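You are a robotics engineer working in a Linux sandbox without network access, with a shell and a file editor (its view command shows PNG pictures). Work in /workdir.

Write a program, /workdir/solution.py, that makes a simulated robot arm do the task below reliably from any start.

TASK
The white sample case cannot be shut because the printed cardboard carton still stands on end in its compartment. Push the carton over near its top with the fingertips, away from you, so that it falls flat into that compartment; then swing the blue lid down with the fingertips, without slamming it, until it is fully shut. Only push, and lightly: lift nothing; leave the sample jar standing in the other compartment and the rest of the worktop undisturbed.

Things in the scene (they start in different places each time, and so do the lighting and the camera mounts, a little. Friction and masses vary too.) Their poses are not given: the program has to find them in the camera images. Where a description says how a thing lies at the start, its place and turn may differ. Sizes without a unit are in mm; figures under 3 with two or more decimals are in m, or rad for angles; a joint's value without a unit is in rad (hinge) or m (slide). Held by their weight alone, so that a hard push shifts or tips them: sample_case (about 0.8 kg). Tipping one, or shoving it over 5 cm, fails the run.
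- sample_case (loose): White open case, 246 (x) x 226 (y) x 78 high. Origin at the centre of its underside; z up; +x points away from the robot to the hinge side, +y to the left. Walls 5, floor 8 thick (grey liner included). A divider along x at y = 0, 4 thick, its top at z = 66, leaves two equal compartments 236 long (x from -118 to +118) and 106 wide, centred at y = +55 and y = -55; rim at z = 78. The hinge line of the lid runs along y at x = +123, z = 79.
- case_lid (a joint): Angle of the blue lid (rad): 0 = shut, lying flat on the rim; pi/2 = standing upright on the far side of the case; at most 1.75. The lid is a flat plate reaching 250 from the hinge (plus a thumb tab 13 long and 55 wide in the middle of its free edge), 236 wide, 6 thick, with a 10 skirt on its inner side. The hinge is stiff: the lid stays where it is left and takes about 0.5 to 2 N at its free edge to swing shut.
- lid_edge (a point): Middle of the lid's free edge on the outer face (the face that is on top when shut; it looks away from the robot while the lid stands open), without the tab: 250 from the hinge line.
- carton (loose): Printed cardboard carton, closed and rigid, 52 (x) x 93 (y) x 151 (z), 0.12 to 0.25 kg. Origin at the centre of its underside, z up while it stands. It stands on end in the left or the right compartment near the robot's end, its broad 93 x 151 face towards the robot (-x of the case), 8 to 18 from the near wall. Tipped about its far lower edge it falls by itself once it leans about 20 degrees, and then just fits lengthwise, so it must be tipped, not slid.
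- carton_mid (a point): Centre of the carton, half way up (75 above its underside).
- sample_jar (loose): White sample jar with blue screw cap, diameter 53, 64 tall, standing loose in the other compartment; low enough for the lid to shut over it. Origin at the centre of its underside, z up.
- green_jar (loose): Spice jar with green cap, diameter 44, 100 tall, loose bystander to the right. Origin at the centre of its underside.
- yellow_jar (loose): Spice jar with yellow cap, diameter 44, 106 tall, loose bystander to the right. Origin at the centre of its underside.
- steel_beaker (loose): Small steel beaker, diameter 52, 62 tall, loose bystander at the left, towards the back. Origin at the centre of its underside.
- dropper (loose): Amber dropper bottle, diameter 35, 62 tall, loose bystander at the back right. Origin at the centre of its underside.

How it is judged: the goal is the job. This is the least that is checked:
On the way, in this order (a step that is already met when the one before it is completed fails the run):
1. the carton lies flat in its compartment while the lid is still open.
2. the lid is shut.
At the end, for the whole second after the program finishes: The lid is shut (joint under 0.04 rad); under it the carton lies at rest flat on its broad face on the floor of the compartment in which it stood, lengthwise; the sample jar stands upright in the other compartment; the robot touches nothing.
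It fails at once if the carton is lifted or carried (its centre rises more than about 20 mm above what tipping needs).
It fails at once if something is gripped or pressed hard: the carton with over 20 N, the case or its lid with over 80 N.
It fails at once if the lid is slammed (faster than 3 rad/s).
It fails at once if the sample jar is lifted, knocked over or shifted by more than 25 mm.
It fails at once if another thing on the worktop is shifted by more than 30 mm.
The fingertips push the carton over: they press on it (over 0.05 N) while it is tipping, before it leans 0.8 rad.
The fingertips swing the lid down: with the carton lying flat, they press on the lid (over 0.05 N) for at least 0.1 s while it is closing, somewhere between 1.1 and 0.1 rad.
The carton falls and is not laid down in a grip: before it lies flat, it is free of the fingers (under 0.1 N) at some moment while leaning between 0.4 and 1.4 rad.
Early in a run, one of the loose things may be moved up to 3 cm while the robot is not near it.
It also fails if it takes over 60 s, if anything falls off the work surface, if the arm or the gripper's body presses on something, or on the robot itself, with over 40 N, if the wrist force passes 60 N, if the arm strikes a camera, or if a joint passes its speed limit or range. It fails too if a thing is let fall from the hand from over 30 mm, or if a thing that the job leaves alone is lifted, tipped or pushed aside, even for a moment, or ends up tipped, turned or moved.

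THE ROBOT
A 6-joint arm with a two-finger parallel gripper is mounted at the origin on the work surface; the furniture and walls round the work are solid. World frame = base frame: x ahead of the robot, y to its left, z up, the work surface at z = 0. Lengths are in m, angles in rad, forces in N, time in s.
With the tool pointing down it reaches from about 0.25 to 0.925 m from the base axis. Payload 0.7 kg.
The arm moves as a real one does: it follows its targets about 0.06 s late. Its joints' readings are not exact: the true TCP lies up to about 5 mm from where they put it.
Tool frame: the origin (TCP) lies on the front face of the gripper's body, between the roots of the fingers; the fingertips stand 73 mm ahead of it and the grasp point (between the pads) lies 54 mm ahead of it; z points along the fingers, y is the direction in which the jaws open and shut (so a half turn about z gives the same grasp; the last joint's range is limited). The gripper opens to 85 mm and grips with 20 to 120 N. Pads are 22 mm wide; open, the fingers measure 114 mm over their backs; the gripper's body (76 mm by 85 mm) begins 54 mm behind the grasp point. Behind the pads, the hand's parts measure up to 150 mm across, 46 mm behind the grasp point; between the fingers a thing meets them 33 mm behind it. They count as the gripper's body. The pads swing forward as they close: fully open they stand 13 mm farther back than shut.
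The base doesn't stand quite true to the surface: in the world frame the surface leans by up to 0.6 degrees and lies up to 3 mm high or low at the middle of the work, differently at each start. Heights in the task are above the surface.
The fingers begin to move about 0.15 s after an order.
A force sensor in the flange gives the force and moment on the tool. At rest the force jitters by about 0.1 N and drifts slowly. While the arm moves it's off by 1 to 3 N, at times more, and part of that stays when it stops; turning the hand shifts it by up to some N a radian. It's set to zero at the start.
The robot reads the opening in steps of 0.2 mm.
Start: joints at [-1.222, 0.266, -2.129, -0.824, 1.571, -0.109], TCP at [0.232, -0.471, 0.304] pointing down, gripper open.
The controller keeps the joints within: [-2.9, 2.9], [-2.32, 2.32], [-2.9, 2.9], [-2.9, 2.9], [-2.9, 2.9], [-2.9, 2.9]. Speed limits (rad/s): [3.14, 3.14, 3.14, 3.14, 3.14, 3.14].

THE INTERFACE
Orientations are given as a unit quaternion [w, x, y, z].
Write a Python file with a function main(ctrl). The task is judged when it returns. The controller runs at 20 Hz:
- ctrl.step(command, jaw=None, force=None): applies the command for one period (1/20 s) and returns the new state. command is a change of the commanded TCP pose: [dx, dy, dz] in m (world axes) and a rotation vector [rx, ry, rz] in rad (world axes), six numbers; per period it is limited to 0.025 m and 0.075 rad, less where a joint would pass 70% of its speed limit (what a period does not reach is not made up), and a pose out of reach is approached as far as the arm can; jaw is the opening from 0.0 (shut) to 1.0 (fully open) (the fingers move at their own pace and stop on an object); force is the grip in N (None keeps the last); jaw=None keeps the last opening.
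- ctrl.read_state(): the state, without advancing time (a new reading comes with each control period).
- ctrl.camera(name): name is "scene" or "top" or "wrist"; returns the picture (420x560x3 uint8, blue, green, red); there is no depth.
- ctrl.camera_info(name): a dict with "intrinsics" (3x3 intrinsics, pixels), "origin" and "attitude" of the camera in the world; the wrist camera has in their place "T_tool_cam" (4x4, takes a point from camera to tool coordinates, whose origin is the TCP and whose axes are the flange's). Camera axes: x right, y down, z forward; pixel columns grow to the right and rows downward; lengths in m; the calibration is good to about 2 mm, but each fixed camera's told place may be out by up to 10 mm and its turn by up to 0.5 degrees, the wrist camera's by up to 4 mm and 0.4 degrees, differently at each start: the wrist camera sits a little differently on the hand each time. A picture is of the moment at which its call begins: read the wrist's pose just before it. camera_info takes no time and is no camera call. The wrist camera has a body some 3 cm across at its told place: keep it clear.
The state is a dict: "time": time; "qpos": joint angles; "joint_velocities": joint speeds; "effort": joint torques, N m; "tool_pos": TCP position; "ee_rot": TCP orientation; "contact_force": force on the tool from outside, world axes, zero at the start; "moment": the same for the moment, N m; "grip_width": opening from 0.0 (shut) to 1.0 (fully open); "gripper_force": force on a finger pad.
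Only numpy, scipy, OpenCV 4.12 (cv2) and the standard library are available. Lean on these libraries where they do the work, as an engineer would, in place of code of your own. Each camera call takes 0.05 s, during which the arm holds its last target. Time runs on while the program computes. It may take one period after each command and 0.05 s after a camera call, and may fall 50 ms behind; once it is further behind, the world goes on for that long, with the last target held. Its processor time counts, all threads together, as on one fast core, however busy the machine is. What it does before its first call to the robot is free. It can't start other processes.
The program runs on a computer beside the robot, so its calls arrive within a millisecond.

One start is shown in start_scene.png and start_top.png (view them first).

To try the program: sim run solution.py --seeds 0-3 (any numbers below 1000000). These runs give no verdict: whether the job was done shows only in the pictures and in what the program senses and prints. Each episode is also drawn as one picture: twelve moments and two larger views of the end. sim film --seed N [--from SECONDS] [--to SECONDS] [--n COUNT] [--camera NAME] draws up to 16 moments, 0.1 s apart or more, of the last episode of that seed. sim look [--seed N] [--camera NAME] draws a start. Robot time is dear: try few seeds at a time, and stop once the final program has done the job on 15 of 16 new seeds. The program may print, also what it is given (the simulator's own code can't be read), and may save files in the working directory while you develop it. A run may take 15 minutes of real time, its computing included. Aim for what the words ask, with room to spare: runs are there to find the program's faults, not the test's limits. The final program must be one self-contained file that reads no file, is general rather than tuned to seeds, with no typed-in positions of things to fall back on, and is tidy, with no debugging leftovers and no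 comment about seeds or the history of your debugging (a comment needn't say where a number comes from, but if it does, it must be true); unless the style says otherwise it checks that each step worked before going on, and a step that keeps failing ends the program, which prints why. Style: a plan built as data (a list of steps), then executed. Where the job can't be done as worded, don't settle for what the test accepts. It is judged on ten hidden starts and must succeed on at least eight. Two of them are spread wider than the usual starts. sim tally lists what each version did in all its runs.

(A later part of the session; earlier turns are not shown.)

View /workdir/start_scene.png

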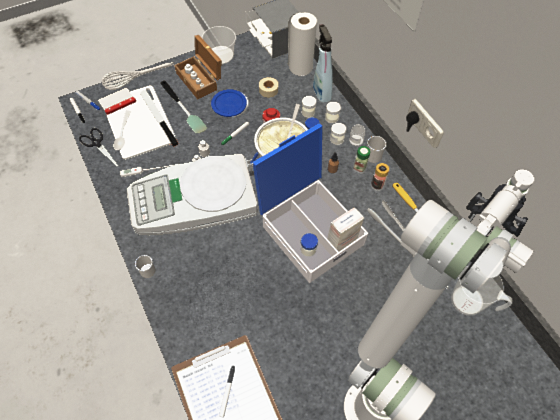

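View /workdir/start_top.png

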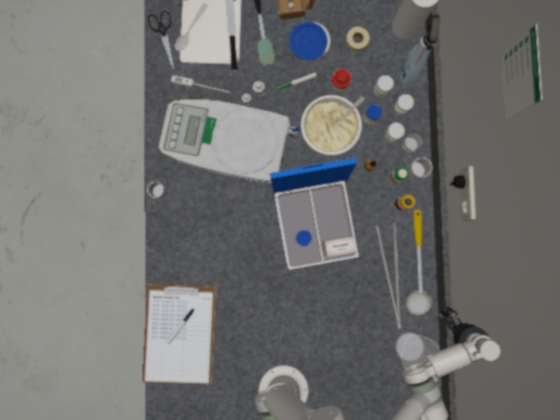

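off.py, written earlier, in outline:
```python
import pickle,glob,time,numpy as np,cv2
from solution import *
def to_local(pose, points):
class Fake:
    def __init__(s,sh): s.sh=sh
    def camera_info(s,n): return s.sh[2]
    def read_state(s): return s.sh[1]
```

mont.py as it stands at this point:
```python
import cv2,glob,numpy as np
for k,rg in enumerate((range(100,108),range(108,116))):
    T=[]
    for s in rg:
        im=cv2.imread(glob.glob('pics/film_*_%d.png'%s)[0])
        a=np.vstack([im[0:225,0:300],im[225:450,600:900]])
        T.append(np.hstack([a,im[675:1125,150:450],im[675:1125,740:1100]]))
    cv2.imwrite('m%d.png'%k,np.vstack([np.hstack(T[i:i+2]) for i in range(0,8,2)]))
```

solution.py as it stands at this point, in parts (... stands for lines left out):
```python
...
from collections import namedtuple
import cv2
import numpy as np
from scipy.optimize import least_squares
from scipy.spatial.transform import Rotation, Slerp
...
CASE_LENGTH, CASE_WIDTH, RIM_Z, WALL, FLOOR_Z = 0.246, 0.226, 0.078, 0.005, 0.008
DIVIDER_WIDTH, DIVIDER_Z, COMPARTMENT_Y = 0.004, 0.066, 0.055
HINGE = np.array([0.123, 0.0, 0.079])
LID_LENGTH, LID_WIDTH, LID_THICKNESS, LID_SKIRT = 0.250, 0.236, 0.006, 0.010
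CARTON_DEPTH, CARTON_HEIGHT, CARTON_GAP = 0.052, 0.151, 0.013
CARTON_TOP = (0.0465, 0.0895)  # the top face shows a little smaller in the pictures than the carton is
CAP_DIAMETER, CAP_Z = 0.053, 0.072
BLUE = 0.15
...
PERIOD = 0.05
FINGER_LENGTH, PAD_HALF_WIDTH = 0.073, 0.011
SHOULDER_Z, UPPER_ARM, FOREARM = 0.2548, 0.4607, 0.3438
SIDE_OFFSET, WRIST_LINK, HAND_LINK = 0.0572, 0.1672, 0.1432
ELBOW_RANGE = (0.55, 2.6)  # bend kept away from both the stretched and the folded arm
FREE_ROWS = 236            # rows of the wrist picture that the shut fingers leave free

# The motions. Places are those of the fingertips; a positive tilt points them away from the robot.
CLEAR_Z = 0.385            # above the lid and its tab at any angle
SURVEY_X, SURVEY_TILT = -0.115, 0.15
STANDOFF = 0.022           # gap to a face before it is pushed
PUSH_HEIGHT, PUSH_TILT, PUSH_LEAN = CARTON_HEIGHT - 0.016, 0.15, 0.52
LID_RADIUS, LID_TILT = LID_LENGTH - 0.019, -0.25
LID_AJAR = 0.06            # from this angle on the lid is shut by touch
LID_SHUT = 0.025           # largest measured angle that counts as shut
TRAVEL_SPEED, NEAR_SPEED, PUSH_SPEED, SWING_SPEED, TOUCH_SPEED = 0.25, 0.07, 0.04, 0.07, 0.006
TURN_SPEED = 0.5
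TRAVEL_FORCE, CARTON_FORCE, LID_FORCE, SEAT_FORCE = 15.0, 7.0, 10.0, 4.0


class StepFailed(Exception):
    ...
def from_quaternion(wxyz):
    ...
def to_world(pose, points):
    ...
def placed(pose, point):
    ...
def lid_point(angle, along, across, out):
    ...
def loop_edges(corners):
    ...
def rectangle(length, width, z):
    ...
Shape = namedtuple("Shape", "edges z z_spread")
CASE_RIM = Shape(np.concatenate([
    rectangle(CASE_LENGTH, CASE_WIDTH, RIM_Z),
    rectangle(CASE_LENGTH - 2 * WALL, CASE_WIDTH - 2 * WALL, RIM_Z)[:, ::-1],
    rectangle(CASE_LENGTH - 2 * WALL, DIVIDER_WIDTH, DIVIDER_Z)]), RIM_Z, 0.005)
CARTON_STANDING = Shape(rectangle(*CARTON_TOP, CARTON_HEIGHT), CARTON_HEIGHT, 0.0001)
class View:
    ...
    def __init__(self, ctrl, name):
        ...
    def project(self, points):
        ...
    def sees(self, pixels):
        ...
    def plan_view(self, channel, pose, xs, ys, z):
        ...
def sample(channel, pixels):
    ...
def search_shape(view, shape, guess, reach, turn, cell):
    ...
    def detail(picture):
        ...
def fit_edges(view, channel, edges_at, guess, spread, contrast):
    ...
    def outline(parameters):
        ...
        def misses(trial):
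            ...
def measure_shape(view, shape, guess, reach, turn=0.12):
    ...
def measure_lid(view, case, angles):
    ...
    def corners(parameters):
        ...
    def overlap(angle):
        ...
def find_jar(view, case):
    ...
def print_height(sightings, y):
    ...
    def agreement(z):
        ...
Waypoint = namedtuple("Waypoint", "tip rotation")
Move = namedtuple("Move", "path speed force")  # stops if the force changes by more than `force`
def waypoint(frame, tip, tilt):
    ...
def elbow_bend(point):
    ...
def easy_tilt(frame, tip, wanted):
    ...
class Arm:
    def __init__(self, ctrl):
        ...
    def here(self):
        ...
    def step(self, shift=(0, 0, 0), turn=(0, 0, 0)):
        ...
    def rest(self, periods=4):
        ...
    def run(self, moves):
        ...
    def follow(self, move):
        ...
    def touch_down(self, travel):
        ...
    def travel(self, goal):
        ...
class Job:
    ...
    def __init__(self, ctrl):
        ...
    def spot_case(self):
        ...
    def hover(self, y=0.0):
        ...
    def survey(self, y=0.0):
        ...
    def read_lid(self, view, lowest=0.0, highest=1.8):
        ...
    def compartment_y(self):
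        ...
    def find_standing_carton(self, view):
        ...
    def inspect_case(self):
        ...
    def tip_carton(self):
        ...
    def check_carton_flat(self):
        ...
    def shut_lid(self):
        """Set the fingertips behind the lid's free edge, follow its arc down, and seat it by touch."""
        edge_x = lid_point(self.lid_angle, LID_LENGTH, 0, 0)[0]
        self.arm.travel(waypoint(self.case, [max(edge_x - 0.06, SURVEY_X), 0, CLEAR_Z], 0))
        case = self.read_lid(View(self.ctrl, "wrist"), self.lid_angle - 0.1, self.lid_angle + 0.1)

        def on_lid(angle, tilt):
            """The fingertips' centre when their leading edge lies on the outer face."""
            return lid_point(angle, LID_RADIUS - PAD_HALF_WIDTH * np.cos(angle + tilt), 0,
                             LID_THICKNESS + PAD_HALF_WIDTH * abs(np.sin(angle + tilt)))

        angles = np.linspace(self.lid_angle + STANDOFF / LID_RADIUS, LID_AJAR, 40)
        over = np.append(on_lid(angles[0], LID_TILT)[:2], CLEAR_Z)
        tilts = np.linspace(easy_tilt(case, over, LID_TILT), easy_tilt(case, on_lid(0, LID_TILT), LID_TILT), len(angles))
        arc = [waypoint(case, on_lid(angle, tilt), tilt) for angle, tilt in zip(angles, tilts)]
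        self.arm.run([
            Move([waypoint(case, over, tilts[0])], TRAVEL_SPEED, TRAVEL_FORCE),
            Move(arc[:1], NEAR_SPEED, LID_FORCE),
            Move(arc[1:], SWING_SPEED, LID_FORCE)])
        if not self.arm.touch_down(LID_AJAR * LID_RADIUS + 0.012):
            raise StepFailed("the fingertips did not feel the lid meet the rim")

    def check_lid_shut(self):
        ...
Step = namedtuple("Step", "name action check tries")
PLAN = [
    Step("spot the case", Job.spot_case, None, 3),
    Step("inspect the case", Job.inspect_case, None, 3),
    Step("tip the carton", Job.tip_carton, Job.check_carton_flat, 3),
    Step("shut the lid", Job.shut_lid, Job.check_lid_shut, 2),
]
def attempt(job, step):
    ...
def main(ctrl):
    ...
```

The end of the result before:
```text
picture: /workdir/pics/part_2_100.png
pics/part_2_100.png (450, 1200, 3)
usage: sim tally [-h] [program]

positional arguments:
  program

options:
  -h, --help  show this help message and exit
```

```bash
cd /workdir; mkdir -p f; for s in $(seq 100 115); do p=$(sim film --seed $s --from 0.1 --to 17.2 --n 2 --camera top | sed 's/picture: //'); cp $p f/a$s.png; p=$(sim film --seed $s --from 0.1 --to 29.5 --n 2 --camera top | sed 's/picture: //'); cp $p f/b$s.png;  p=$(sim film --seed $s --from 4.4 --to 14.2 --n 2 --camera top | sed 's/picture: //'); cp $p f/c$s.png; done
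python3 - <<'E'
import cv2,numpy as np
for k in 'cb':
    T=[]
    for s in range(100,116):
        a=cv2.imread('f/%s%d.png'%(k,s))[:,600:]; z=cv2.imread('f/a%d.png'%s)[:,:600]
        d=cv2.convertScaleAbs(cv2.absdiff(a,z),alpha=3)[110:350,140:500]; d=cv2.resize(d,None,fx=1.4,fy=1.4); cv2.putText(d,str(s),(0,20),0,.7,(0,255,255),2); T.append(d)
    cv2.imwrite('m_%s.png'%k,np.vstack([np.hstack(T[i:i+4]) for i in range(0,16,4)]))
E
```

View /workdir/m_c.png

View /workdir/m_b.png

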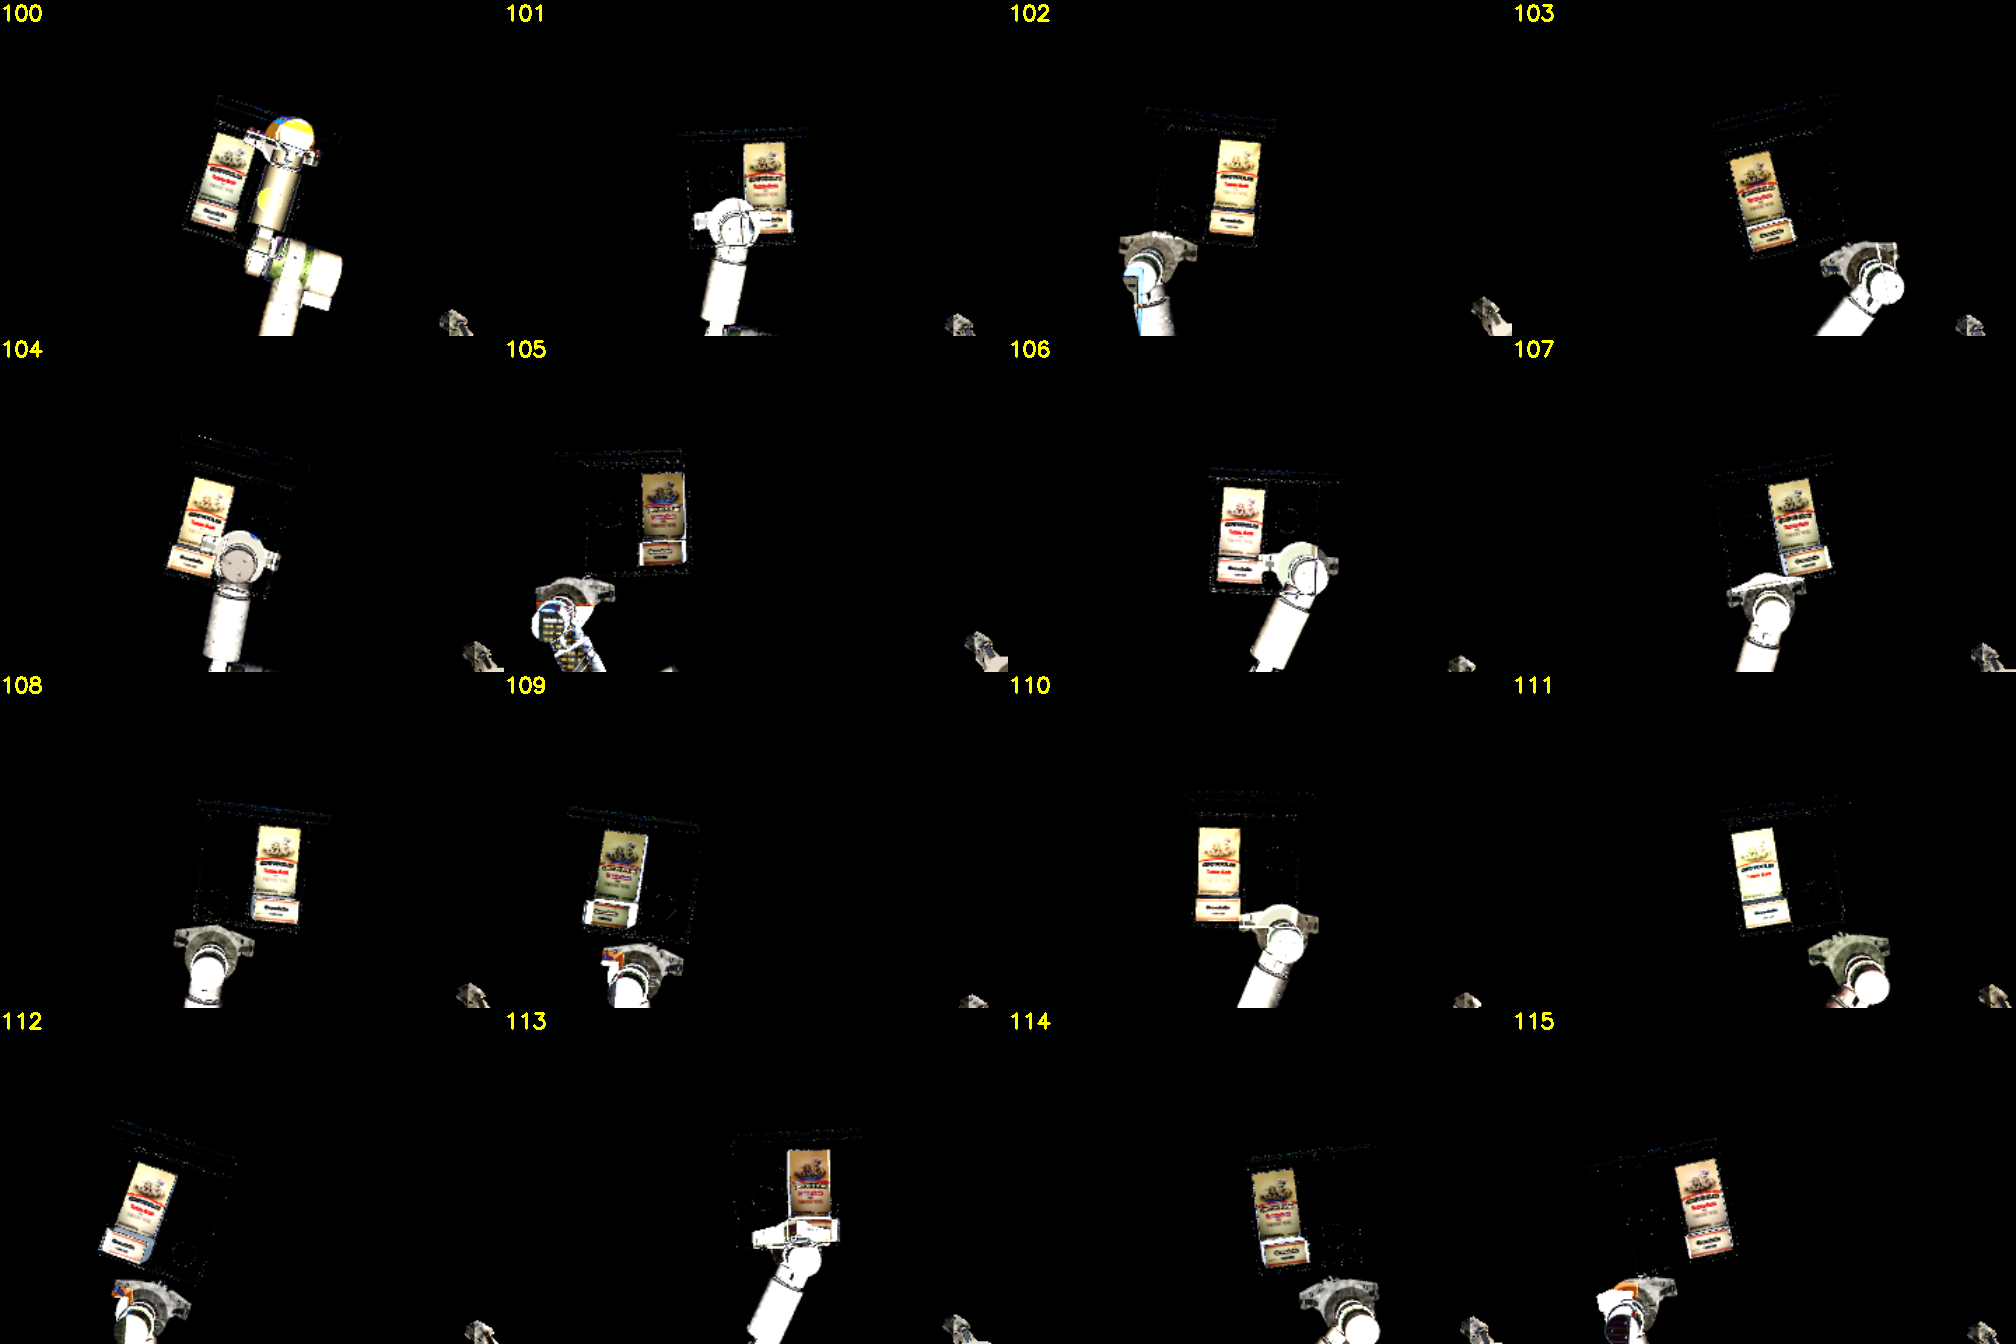

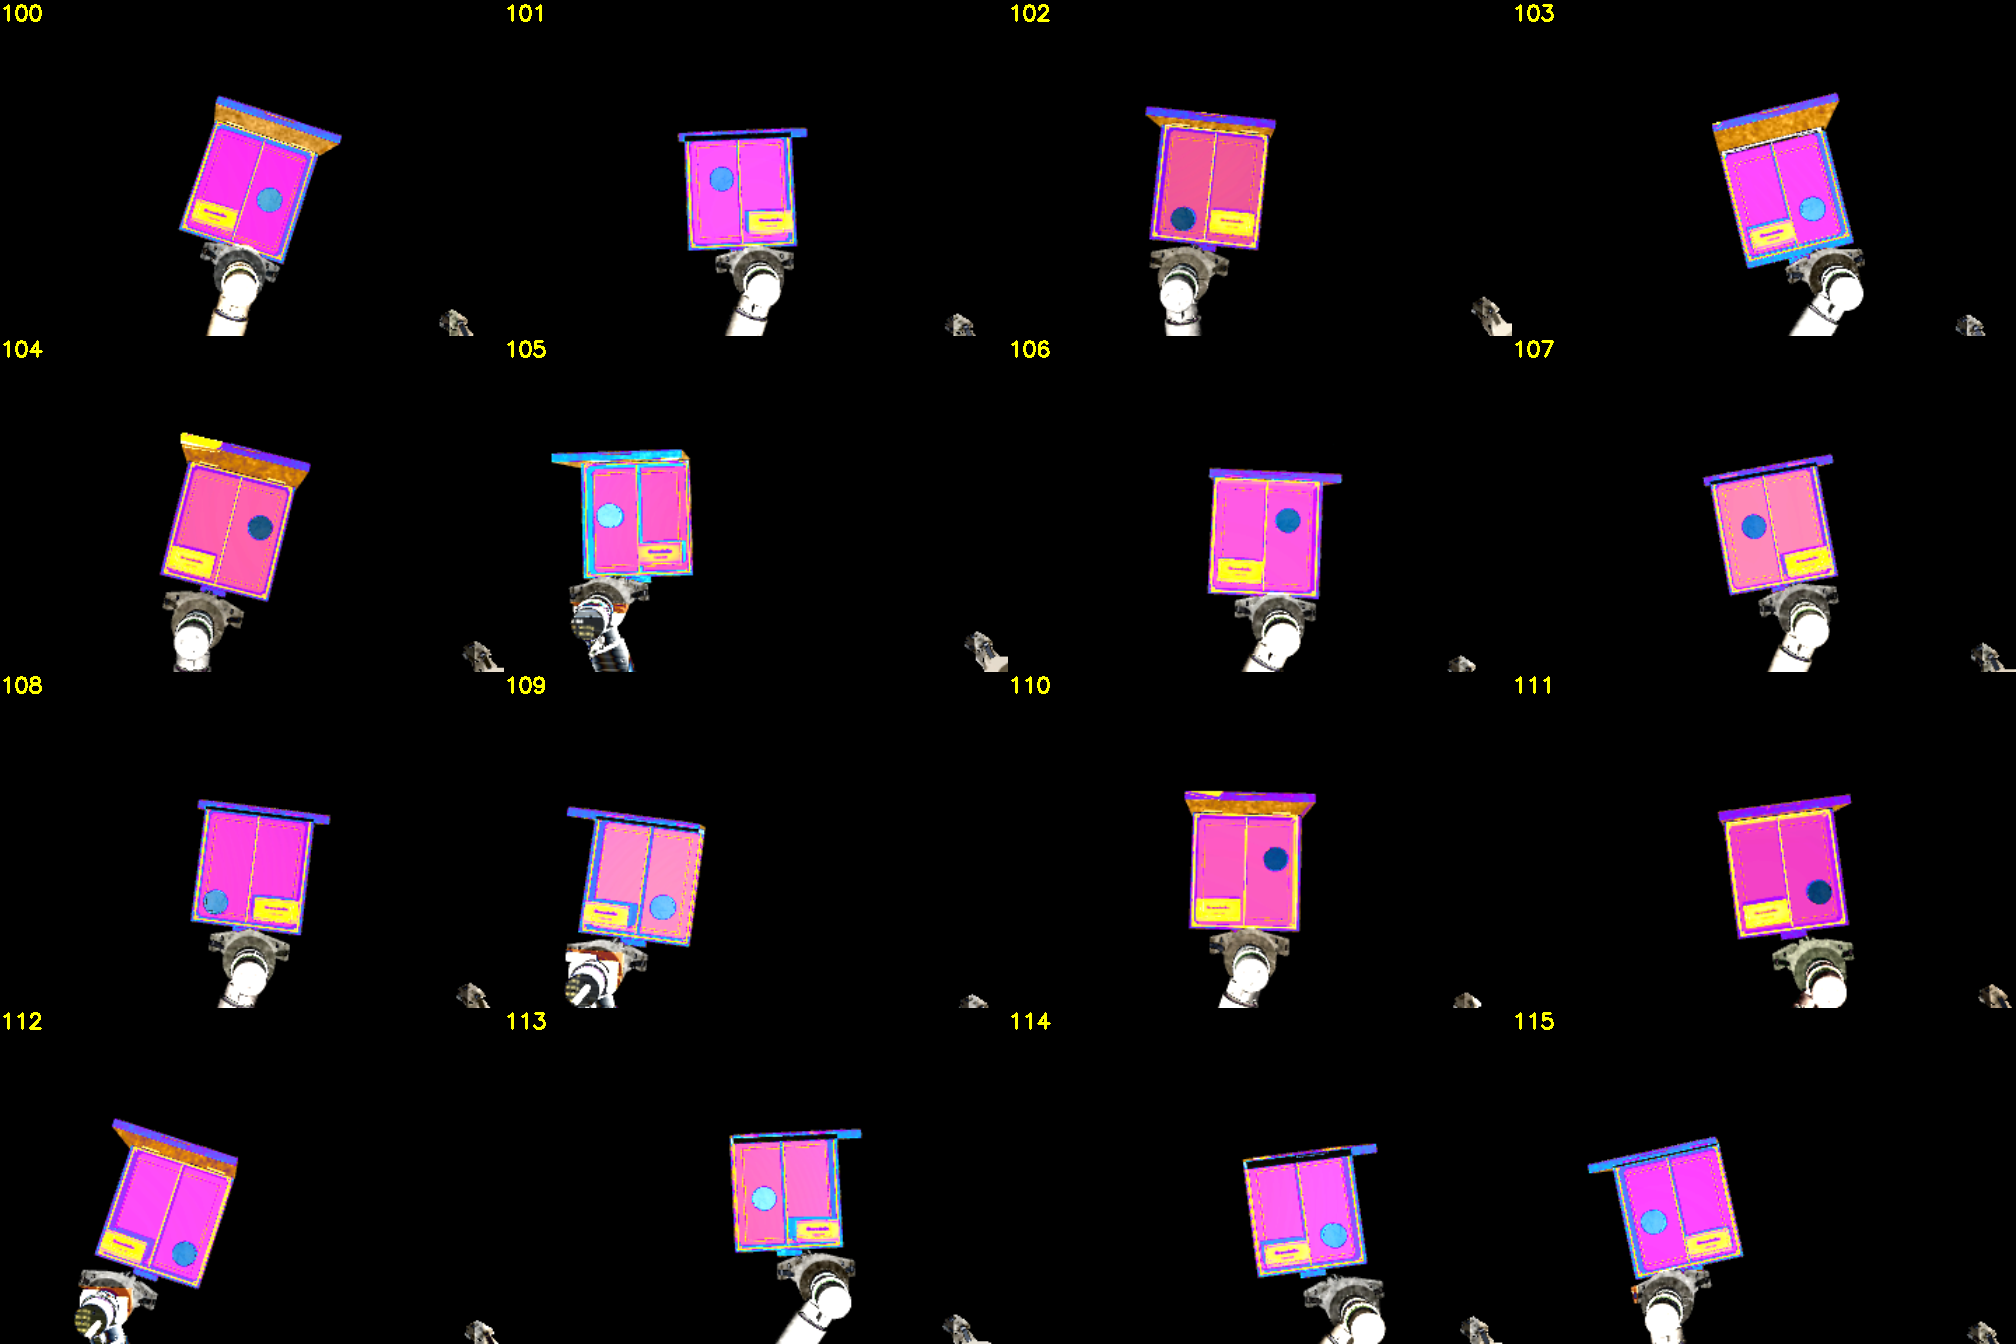

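```bash
cd /workdir; cat solution.py dbg_tail.py > dbg.py; sim run dbg.py --seeds 103; python3 - <<'E'
from off import *
np.set_printoptions(precision=2,suppress=True,linewidth=200)
log,shots,fits,marks=pickle.load(open(sorted(glob.glob('/workdir/data/r_*'))[-1],'rb'))
case=[f for f in fits if f[1]=='lid'][-2][2][0]; m=marks[12]
f0=np.mean([s['contact_force'] for s in log[m[0]-3:m[0]]],0)
for i in range(m[0],m[1],3):
    s=log[i]; tip=to_local(case,s['tool_pos']+from_quaternion(s['ee_rot']).apply([0,0,.073]))-HINGE
    print('%.1f ang %.2f r %.1f y %.1f'%(s['time'],np.arctan2(tip[2],-tip[0]),1000*np.hypot(tip[0],tip[2]),1000*tip[1]),Rotation.from_euler('z',-case[3]).apply(np.mean([x['contact_force'] for x in log[i:i+3]],0)-f0))
E
sim film --seed 103 --from 18 --to 24 --n 16 --camera scene
```

```text
seed 103: ran (31.42 s, 0.42 s of it while the program computed)
  peaks (forces smoothed over 0.04 s; joint_speed as a share of its limit): {'wrist_N': 7.73, 'joint_speed': 0.36}
  printed:
      4.5 case [ 0.5264 -0.138  -0.0078  0.237 ] d [-0.0112 -0.0219] -0.009 sup 0.95
      4.5 lid 1.685 d [ 0.0006  0.0002 -0.      0.0001] sup 1.00
      4.6 stand [ 0.4399 -0.1048  0.0002  0.2399] d [ 0.0027 -0.0024] 0.003 sup 0.96
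      5.9 stand [ 0.44   -0.1043  0.0001  0.2484] d [0.0003 0.0005] 0.008 sup 0.97
     13.3 case [ 0.5263 -0.1382 -0.0079  0.2372] d [-0.0002 -0.0001] 0.000 sup 1.00
     13.3 lid 1.691 d [ 0.0004  0.     -0.      0.    ] sup 1.00
     14.3 case [ 0.5266 -0.1377 -0.0075  0.2371] d [0.0005 0.0004] -0.000 sup 1.00
     14.3 lid 1.696 d [ 0.0004  0.0003 -0.      0.0001] sup 1.00
     14.4 flat 0.060 0.97 jar [-0.046 -0.052] was [-0.046 -0.052]
     15.8 lid 1.673 d [-0.      0.0005  0.0004  0.0006] sup 1.00
     27.2 touch True sank 0.0047 [-0.8 -0.2 -0.6 -1.  -0.8 -0.6]
     30.1 lid 0.015 d [-0.0082 -0.0023 -0.     -0.0028] sup 0.97
    done: the carton lies flat, its top 60 mm up; the lid is at 0.015 rad
    q3 -2.6 -1.03 loads 2.3/15 2.6/15 2.6/15 1.4/7 1.8/7 1.7/7 2.5/15 1.4/15 1.8/15 2.5/15 2.1/15 1.3/10 3.8/10 2.4/15 1.4/15
    r_1799220622681
seed 103 drawn, picture: /workdir/pics/film_27_103.png
1 run
18.5 ang 1.84 r 231.4 y 0.4 [ 0.09 -0.14  0.15]
18.6 ang 1.84 r 230.6 y 0.6 [-0.12  0.31  0.43]
18.8 ang 1.83 r 227.6 y 1.5 [-0.07  0.42 -0.06]
18.9 ang 1.82 r 228.7 y 2.8 [-0.01  0.77 -0.22]
19.1 ang 1.80 r 230.0 y 2.2 [ 0.74  0.5  -0.06]
19.2 ang 1.77 r 230.2 y 1.0 [ 0.99  1.01 -0.34]
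19.4 ang 1.73 r 229.9 y 0.4 [ 2.1   0.66 -1.14]
19.5 ang 1.70 r 229.4 y 0.1 [ 1.83  0.14 -1.35]
19.7 ang 1.66 r 228.9 y -0.1 [ 2.72  0.55 -2.05]
19.8 ang 1.61 r 228.7 y -0.2 [ 2.68  0.3  -1.48]
20.0 ang 1.56 r 228.4 y -0.2 [ 2.5   0.28 -0.73]
20.1 ang 1.51 r 228.2 y -0.3 [2.34 0.69 0.61]
20.3 ang 1.46 r 227.9 y -0.3 [2.56 0.57 1.61]
20.4 ang 1.40 r 227.1 y -0.4 [ 2.04 -0.25  2.2 ]
20.6 ang 1.34 r 226.2 y -0.3 [1.99 0.09 2.19]
20.7 ang 1.28 r 225.6 y -0.3 [1.51 0.41 2.38]
20.9 ang 1.21 r 225.1 y -0.3 [ 1.45 -0.04  1.82]
21.0 ang 1.15 r 224.5 y -0.3 [0.62 0.47 1.98]
21.2 ang 1.08 r 224.0 y -0.3 [1.18 0.37 1.7 ]
21.3 ang 1.01 r 223.6 y -0.2 [ 1.01 -0.38  1.9 ]
21.5 ang 0.95 r 223.1 y -0.2 [0.75 0.1  1.57]
21.6 ang 0.88 r 222.6 y -0.2 [-0.    0.23  1.86]
21.8 ang 0.81 r 222.0 y -0.2 [0.2  1.07 0.82]
21.9 ang 0.75 r 221.9 y -0.2 [1.48 0.79 0.28]
22.1 ang 0.69 r 222.5 y -0.2 [0.56 0.88 0.98]
22.2 ang 0.63 r 222.2 y -0.2 [-0.68  0.77  1.71]
22.4 ang 0.56 r 221.5 y -0.3 [-0.38  0.65  1.52]
22.5 ang 0.50 r 221.1 y -0.3 [0.52 0.12 1.55]
22.7 ang 0.44 r 220.6 y -0.2 [-0.2   0.5   0.96]
22.8 ang 0.39 r 220.4 y -0.2 [-0.32  0.59  1.36]
23.0 ang 0.34 r 220.3 y -0.2 [-0.31  0.84  0.98]
23.1 ang 0.29 r 220.2 y -0.1 [-0.43  0.84  0.75]
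23.3 ang 0.25 r 220.2 y -0.1 [-0.64  0.33  0.91]
23.4 ang 0.21 r 220.2 y -0.1 [0.16 0.55 0.76]
23.6 ang 0.18 r 220.2 y -0.1 [0.23 0.87 0.62]
23.7 ang 0.15 r 220.2 y -0.1 [0.42 1.17 0.85]
23.9 ang 0.13 r 220.2 y -0.1 [-0.01  1.1   0.63]
24.0 ang 0.11 r 220.3 y -0.2 [0.66 0.61 0.75]
24.2 ang 0.10 r 220.3 y -0.2 [0.63 0.71 0.43]
24.3 ang 0.10 r 220.4 y -0.2 [0.41 0.78 0.54]
24.5 ang 0.10 r 220.4 y -0.2 [0.47 0.69 0.65]
picture: /workdir/pics/part_51_103.png
```

```bash
cd /workdir; python3 - <<'E'
s=open('solution.py').read()
def rep(a,b):
    global s
    assert a in s,a
    s=s.replace(a,b)
rep("LID_RADIUS, LID_TILT = LID_LENGTH - 0.019, -0.25\n","""LID_TILT = -0.25
# Lid angles and the fingertips' distance from the hinge at each. While the lid is steep they creep
# towards the hinge, so that their friction holds the case down on the worktop instead of lifting it.
LID_SPIRAL = ((0.75, 1.8), (LID_LENGTH - 0.036, LID_LENGTH - 0.013))
""")
rep("lid_point(angle, LID_RADIUS - PAD","lid_point(angle, np.interp(angle, *LID_SPIRAL) - PAD")
rep("STANDOFF / LID_RADIUS","STANDOFF / LID_LENGTH")
rep("LID_AJAR * LID_RADIUS + 0.012","LID_AJAR * LID_LENGTH + 0.010")
rep("LID_AJAR = 0.06 ","LID_AJAR = 0.07 ")
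open('solution.py','w').write(s)
E
cat solution.py dbg_tail.py > dbg.py; sim run dbg.py --seeds 103 | tail -8; python3 - <<'E'
from off import *
np.set_printoptions(precision=2,suppress=True,linewidth=200)
log,shots,fits,marks=pickle.load(open(sorted(glob.glob('/workdir/data/r_*'))[-1],'rb'))
case=[f for f in fits if f[1]=='lid'][-2][2][0]; m=marks[12]
f0=np.mean([s['contact_force'] for s in log[m[0]-3:m[0]]],0)
for i in range(m[0],m[1]-20,4):
    s=log[i]; tip=to_local(case,s['tool_pos']+from_quaternion(s['ee_rot']).apply([0,0,.073]))-HINGE
    print('%.1f ang %.2f r %.1f'%(s['time'],np.arctan2(tip[2],-tip[0]),1000*np.hypot(tip[0],tip[2])),Rotation.from_euler('z',-case[3]).apply(np.mean([x['contact_force'] for x in log[i:i+4]],0)-f0))
E
sim tally | tail -2
```

```text
     15.8 lid 1.673 d [-0.      0.0005  0.0003 -0.0001] sup 1.00
     27.0 touch True sank 0.0056 [-0.5 -0.6 -0.3 -0.4 -0.8 -0.8]
     29.9 lid 0.008 d [-0.0009 -0.0006 -0.     -0.0017] sup 0.99
    done: the carton lies flat, its top 60 mm up; the lid is at 0.008 rad
    q3 -2.6 -1.03 loads 2.3/15 2.6/15 2.0/15 1.2/7 1.8/7 2.1/7 2.1/15 1.4/15 2.3/15 2.1/15 2.2/15 1.5/10 3.9/10 1.9/15 1.2/15
    r_1799220680901
seed 103 drawn, picture: /workdir/pics/film_28_103.png
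1 run
18.4 ang 1.83 r 236.5 [ 0.29 -0.26  0.38]
18.6 ang 1.83 r 234.5 [0.2  0.05 0.24]
18.8 ang 1.82 r 232.5 [ 0.28 -0.07  0.09]
19.0 ang 1.79 r 233.9 [ 0.36  0.28 -0.35]
19.2 ang 1.75 r 233.3 [2.57 1.28 0.52]
19.4 ang 1.70 r 232.5 [2.12 0.84 2.24]
19.6 ang 1.64 r 230.5 [2.29 0.39 2.06]
19.8 ang 1.58 r 228.2 [ 2.48 -0.38  2.07]
20.0 ang 1.51 r 225.9 [2.14 0.07 1.76]
20.2 ang 1.44 r 223.5 [ 2.01 -0.3   1.57]
20.4 ang 1.36 r 221.0 [ 1.87 -0.52  2.28]
20.6 ang 1.27 r 218.4 [1.49 0.45 2.24]
20.8 ang 1.18 r 215.8 [ 1.07 -0.22  1.97]
21.0 ang 1.09 r 213.2 [0.8  0.25 2.16]
21.2 ang 1.00 r 210.6 [ 0.8  -0.25  1.72]
21.4 ang 0.90 r 207.8 [ 0.61 -0.02  1.59]
21.6 ang 0.81 r 205.6 [0.95 0.04 1.34]
21.8 ang 0.73 r 205.7 [0.92 0.64 0.58]
22.0 ang 0.63 r 204.9 [-0.03  0.54  1.25]
22.2 ang 0.54 r 203.9 [-0.78  0.56  1.61]
22.4 ang 0.46 r 203.5 [0.08 0.02 1.61]
22.6 ang 0.38 r 203.3 [0.   0.02 1.11]
22.8 ang 0.31 r 203.2 [-0.01  0.03  1.06]
23.0 ang 0.25 r 203.1 [0.97 0.76 0.74]
version 8, dbg.py: 1 runs, on seeds 103; peak wrist force 8 N, highest fall 0 mm, largest shift of a thing to be left alone 1 mm
The program as it stands hasn't run.
```

```bash
cd /workdir; sim run solution.py --seeds 200-207 | grep -v -e drawn -e printed; sim tally | tail -1
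```

```text
seed 200: ran (30.15 s, 0.2 s of it while the program computed)
  peaks (forces smoothed over 0.04 s; joint_speed as a share of its limit): {'wrist_N': 9.82, 'joint_speed': 0.36}
    done: the carton lies flat, its top 60 mm up; the lid is at -0.004 rad
seed 201: ran (29.62 s, 0.22 s of it while the program computed)
  peaks (forces smoothed over 0.04 s; joint_speed as a share of its limit): {'wrist_N': 8.04, 'joint_speed': 0.36}
    done: the carton lies flat, its top 60 mm up; the lid is at 0.001 rad
seed 202: ran (29.75 s, 0.15 s of it while the program computed)
  peaks (forces smoothed over 0.04 s; joint_speed as a share of its limit): {'wrist_N': 9.43, 'joint_speed': 0.36}
    done: the carton lies flat, its top 60 mm up; the lid is at -0.002 rad
seed 203: ran (29.58 s, 0.18 s of it while the program computed)
  peaks (forces smoothed over 0.04 s; joint_speed as a share of its limit): {'wrist_N': 8.75, 'joint_speed': 0.37}
    done: the carton lies flat, its top 60 mm up; the lid is at -0.006 rad
seed 204: ran (29.88 s, 0.18 s of it while the program computed)
  peaks (forces smoothed over 0.04 s; joint_speed as a share of its limit): {'wrist_N': 7.0, 'joint_speed': 0.36}
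    done: the carton lies flat, its top 60 mm up; the lid is at 0.000 rad
seed 205: ran (30.34 s, 0.19 s of it while the program computed)
  peaks (forces smoothed over 0.04 s; joint_speed as a share of its limit): {'wrist_N': 7.78, 'joint_speed': 0.37}
    done: the carton lies flat, its top 60 mm up; the lid is at -0.007 rad
seed 206: ran (29.36 s, 0.21 s of it while the program computed)
  peaks (forces smoothed over 0.04 s; joint_speed as a share of its limit): {'wrist_N': 7.82, 'joint_speed': 0.36}
    done: the carton lies flat, its top 60 mm up; the lid is at -0.003 rad
seed 207: ran (30.0 s, 0.2 s of it while the program computed)
  peaks (forces smoothed over 0.04 s; joint_speed as a share of its limit): {'wrist_N': 7.42, 'joint_speed': 0.36}
    done: the carton lies flat, its top 60 mm up; the lid is at 0.003 rad
8 run
version 9, solution.py as it stands: 8 runs, on seeds 200-207; peak wrist force 10 N, highest fall 0 mm, largest shift of a thing to be left alone 0 mm
```

```bash
cd /workdir; sim run solution.py --seeds 208-215 | grep -v -e drawn -e printed; sim tally | tail -1; sed -i 's/range(100,108),range(108,116)/range(200,208),range(208,216)/' mont.py; python3 mont.py; python3 -c "
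import cv2,numpy as np
cv2.imwrite('a.png',cv2.resize(np.hstack([cv2.imread('m0.png'),cv2.imread('m1.png')]),None,fx=.55,fy=.55,interpolation=cv2.INTER_AREA))"; grep -n -i -E "seed|open\(|pickle|debug" solution.py; awk 'length>125' solution.py
```

View /workdir/a.png

```text
seed 208: ran (30.63 s, 0.23 s of it while the program computed)
  peaks (forces smoothed over 0.04 s; joint_speed as a share of its limit): {'wrist_N': 9.43, 'joint_speed': 0.35}
    done: the carton lies flat, its top 60 mm up; the lid is at -0.001 rad
seed 209: ran (29.6 s, 0.2 s of it while the program computed)
  peaks (forces smoothed over 0.04 s; joint_speed as a share of its limit): {'wrist_N': 9.39, 'joint_speed': 0.37}
    done: the carton lies flat, its top 60 mm up; the lid is at 0.000 rad
seed 210: ran (30.65 s, 0.2 s of it while the program computed)
  peaks (forces smoothed over 0.04 s; joint_speed as a share of its limit): {'wrist_N': 8.28, 'joint_speed': 0.37}
    done: the carton lies flat, its top 60 mm up; the lid is at -0.002 rad
seed 211: ran (30.62 s, 0.22 s of it while the program computed)
  peaks (forces smoothed over 0.04 s; joint_speed as a share of its limit): {'wrist_N': 10.5, 'joint_speed': 0.36}
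    done: the carton lies flat, its top 60 mm up; the lid is at -0.006 rad
seed 212: ran (30.55 s, 0.2 s of it while the program computed)
  peaks (forces smoothed over 0.04 s; joint_speed as a share of its limit): {'wrist_N': 9.46, 'joint_speed': 0.36}
    done: the carton lies flat, its top 60 mm up; the lid is at -0.005 rad
seed 213: ran (30.34 s, 0.19 s of it while the program computed)
  peaks (forces smoothed over 0.04 s; joint_speed as a share of its limit): {'wrist_N': 7.35, 'joint_speed': 0.36}
    done: the carton lies flat, its top 60 mm up; the lid is at -0.002 rad
seed 214: ran (30.6 s, 0.15 s of it while the program computed)
  peaks (forces smoothed over 0.04 s; joint_speed as a share of its limit): {'wrist_N': 6.74, 'joint_speed': 0.35}
    done: the carton lies flat, its top 60 mm up; the lid is at 0.010 rad
seed 215: ran (30.34 s, 0.14 s of it while the program computed)
  peaks (forces smoothed over 0.04 s; joint_speed as a share of its limit): {'wrist_N': 9.77, 'joint_speed': 0.35}
    done: the carton lies flat, its top 60 mm up; the lid is at 0.006 rad
8 run
version 9, solution.py as it stands: 16 runs, on seeds 200-215; peak wrist force 10 N, highest fall 0 mm, largest shift of a thing to be left alone 0 mm
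```

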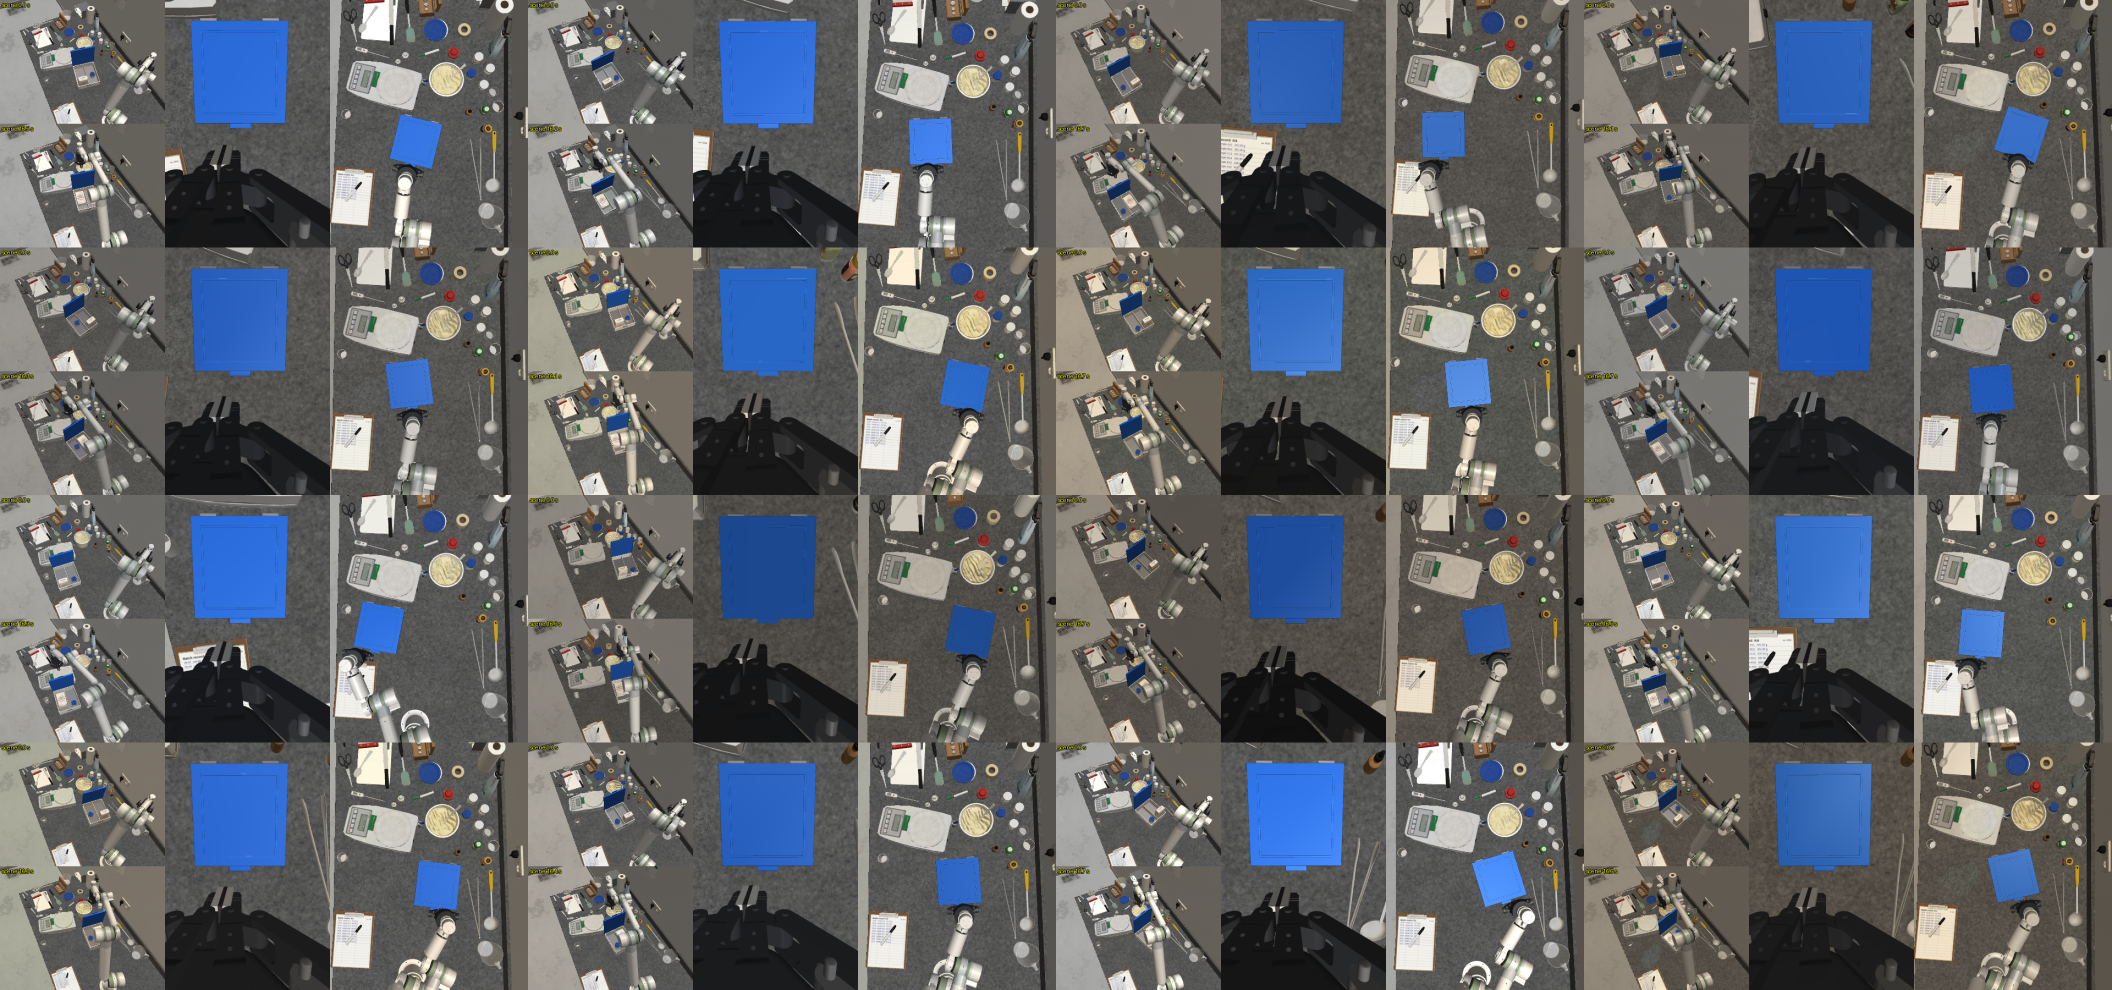

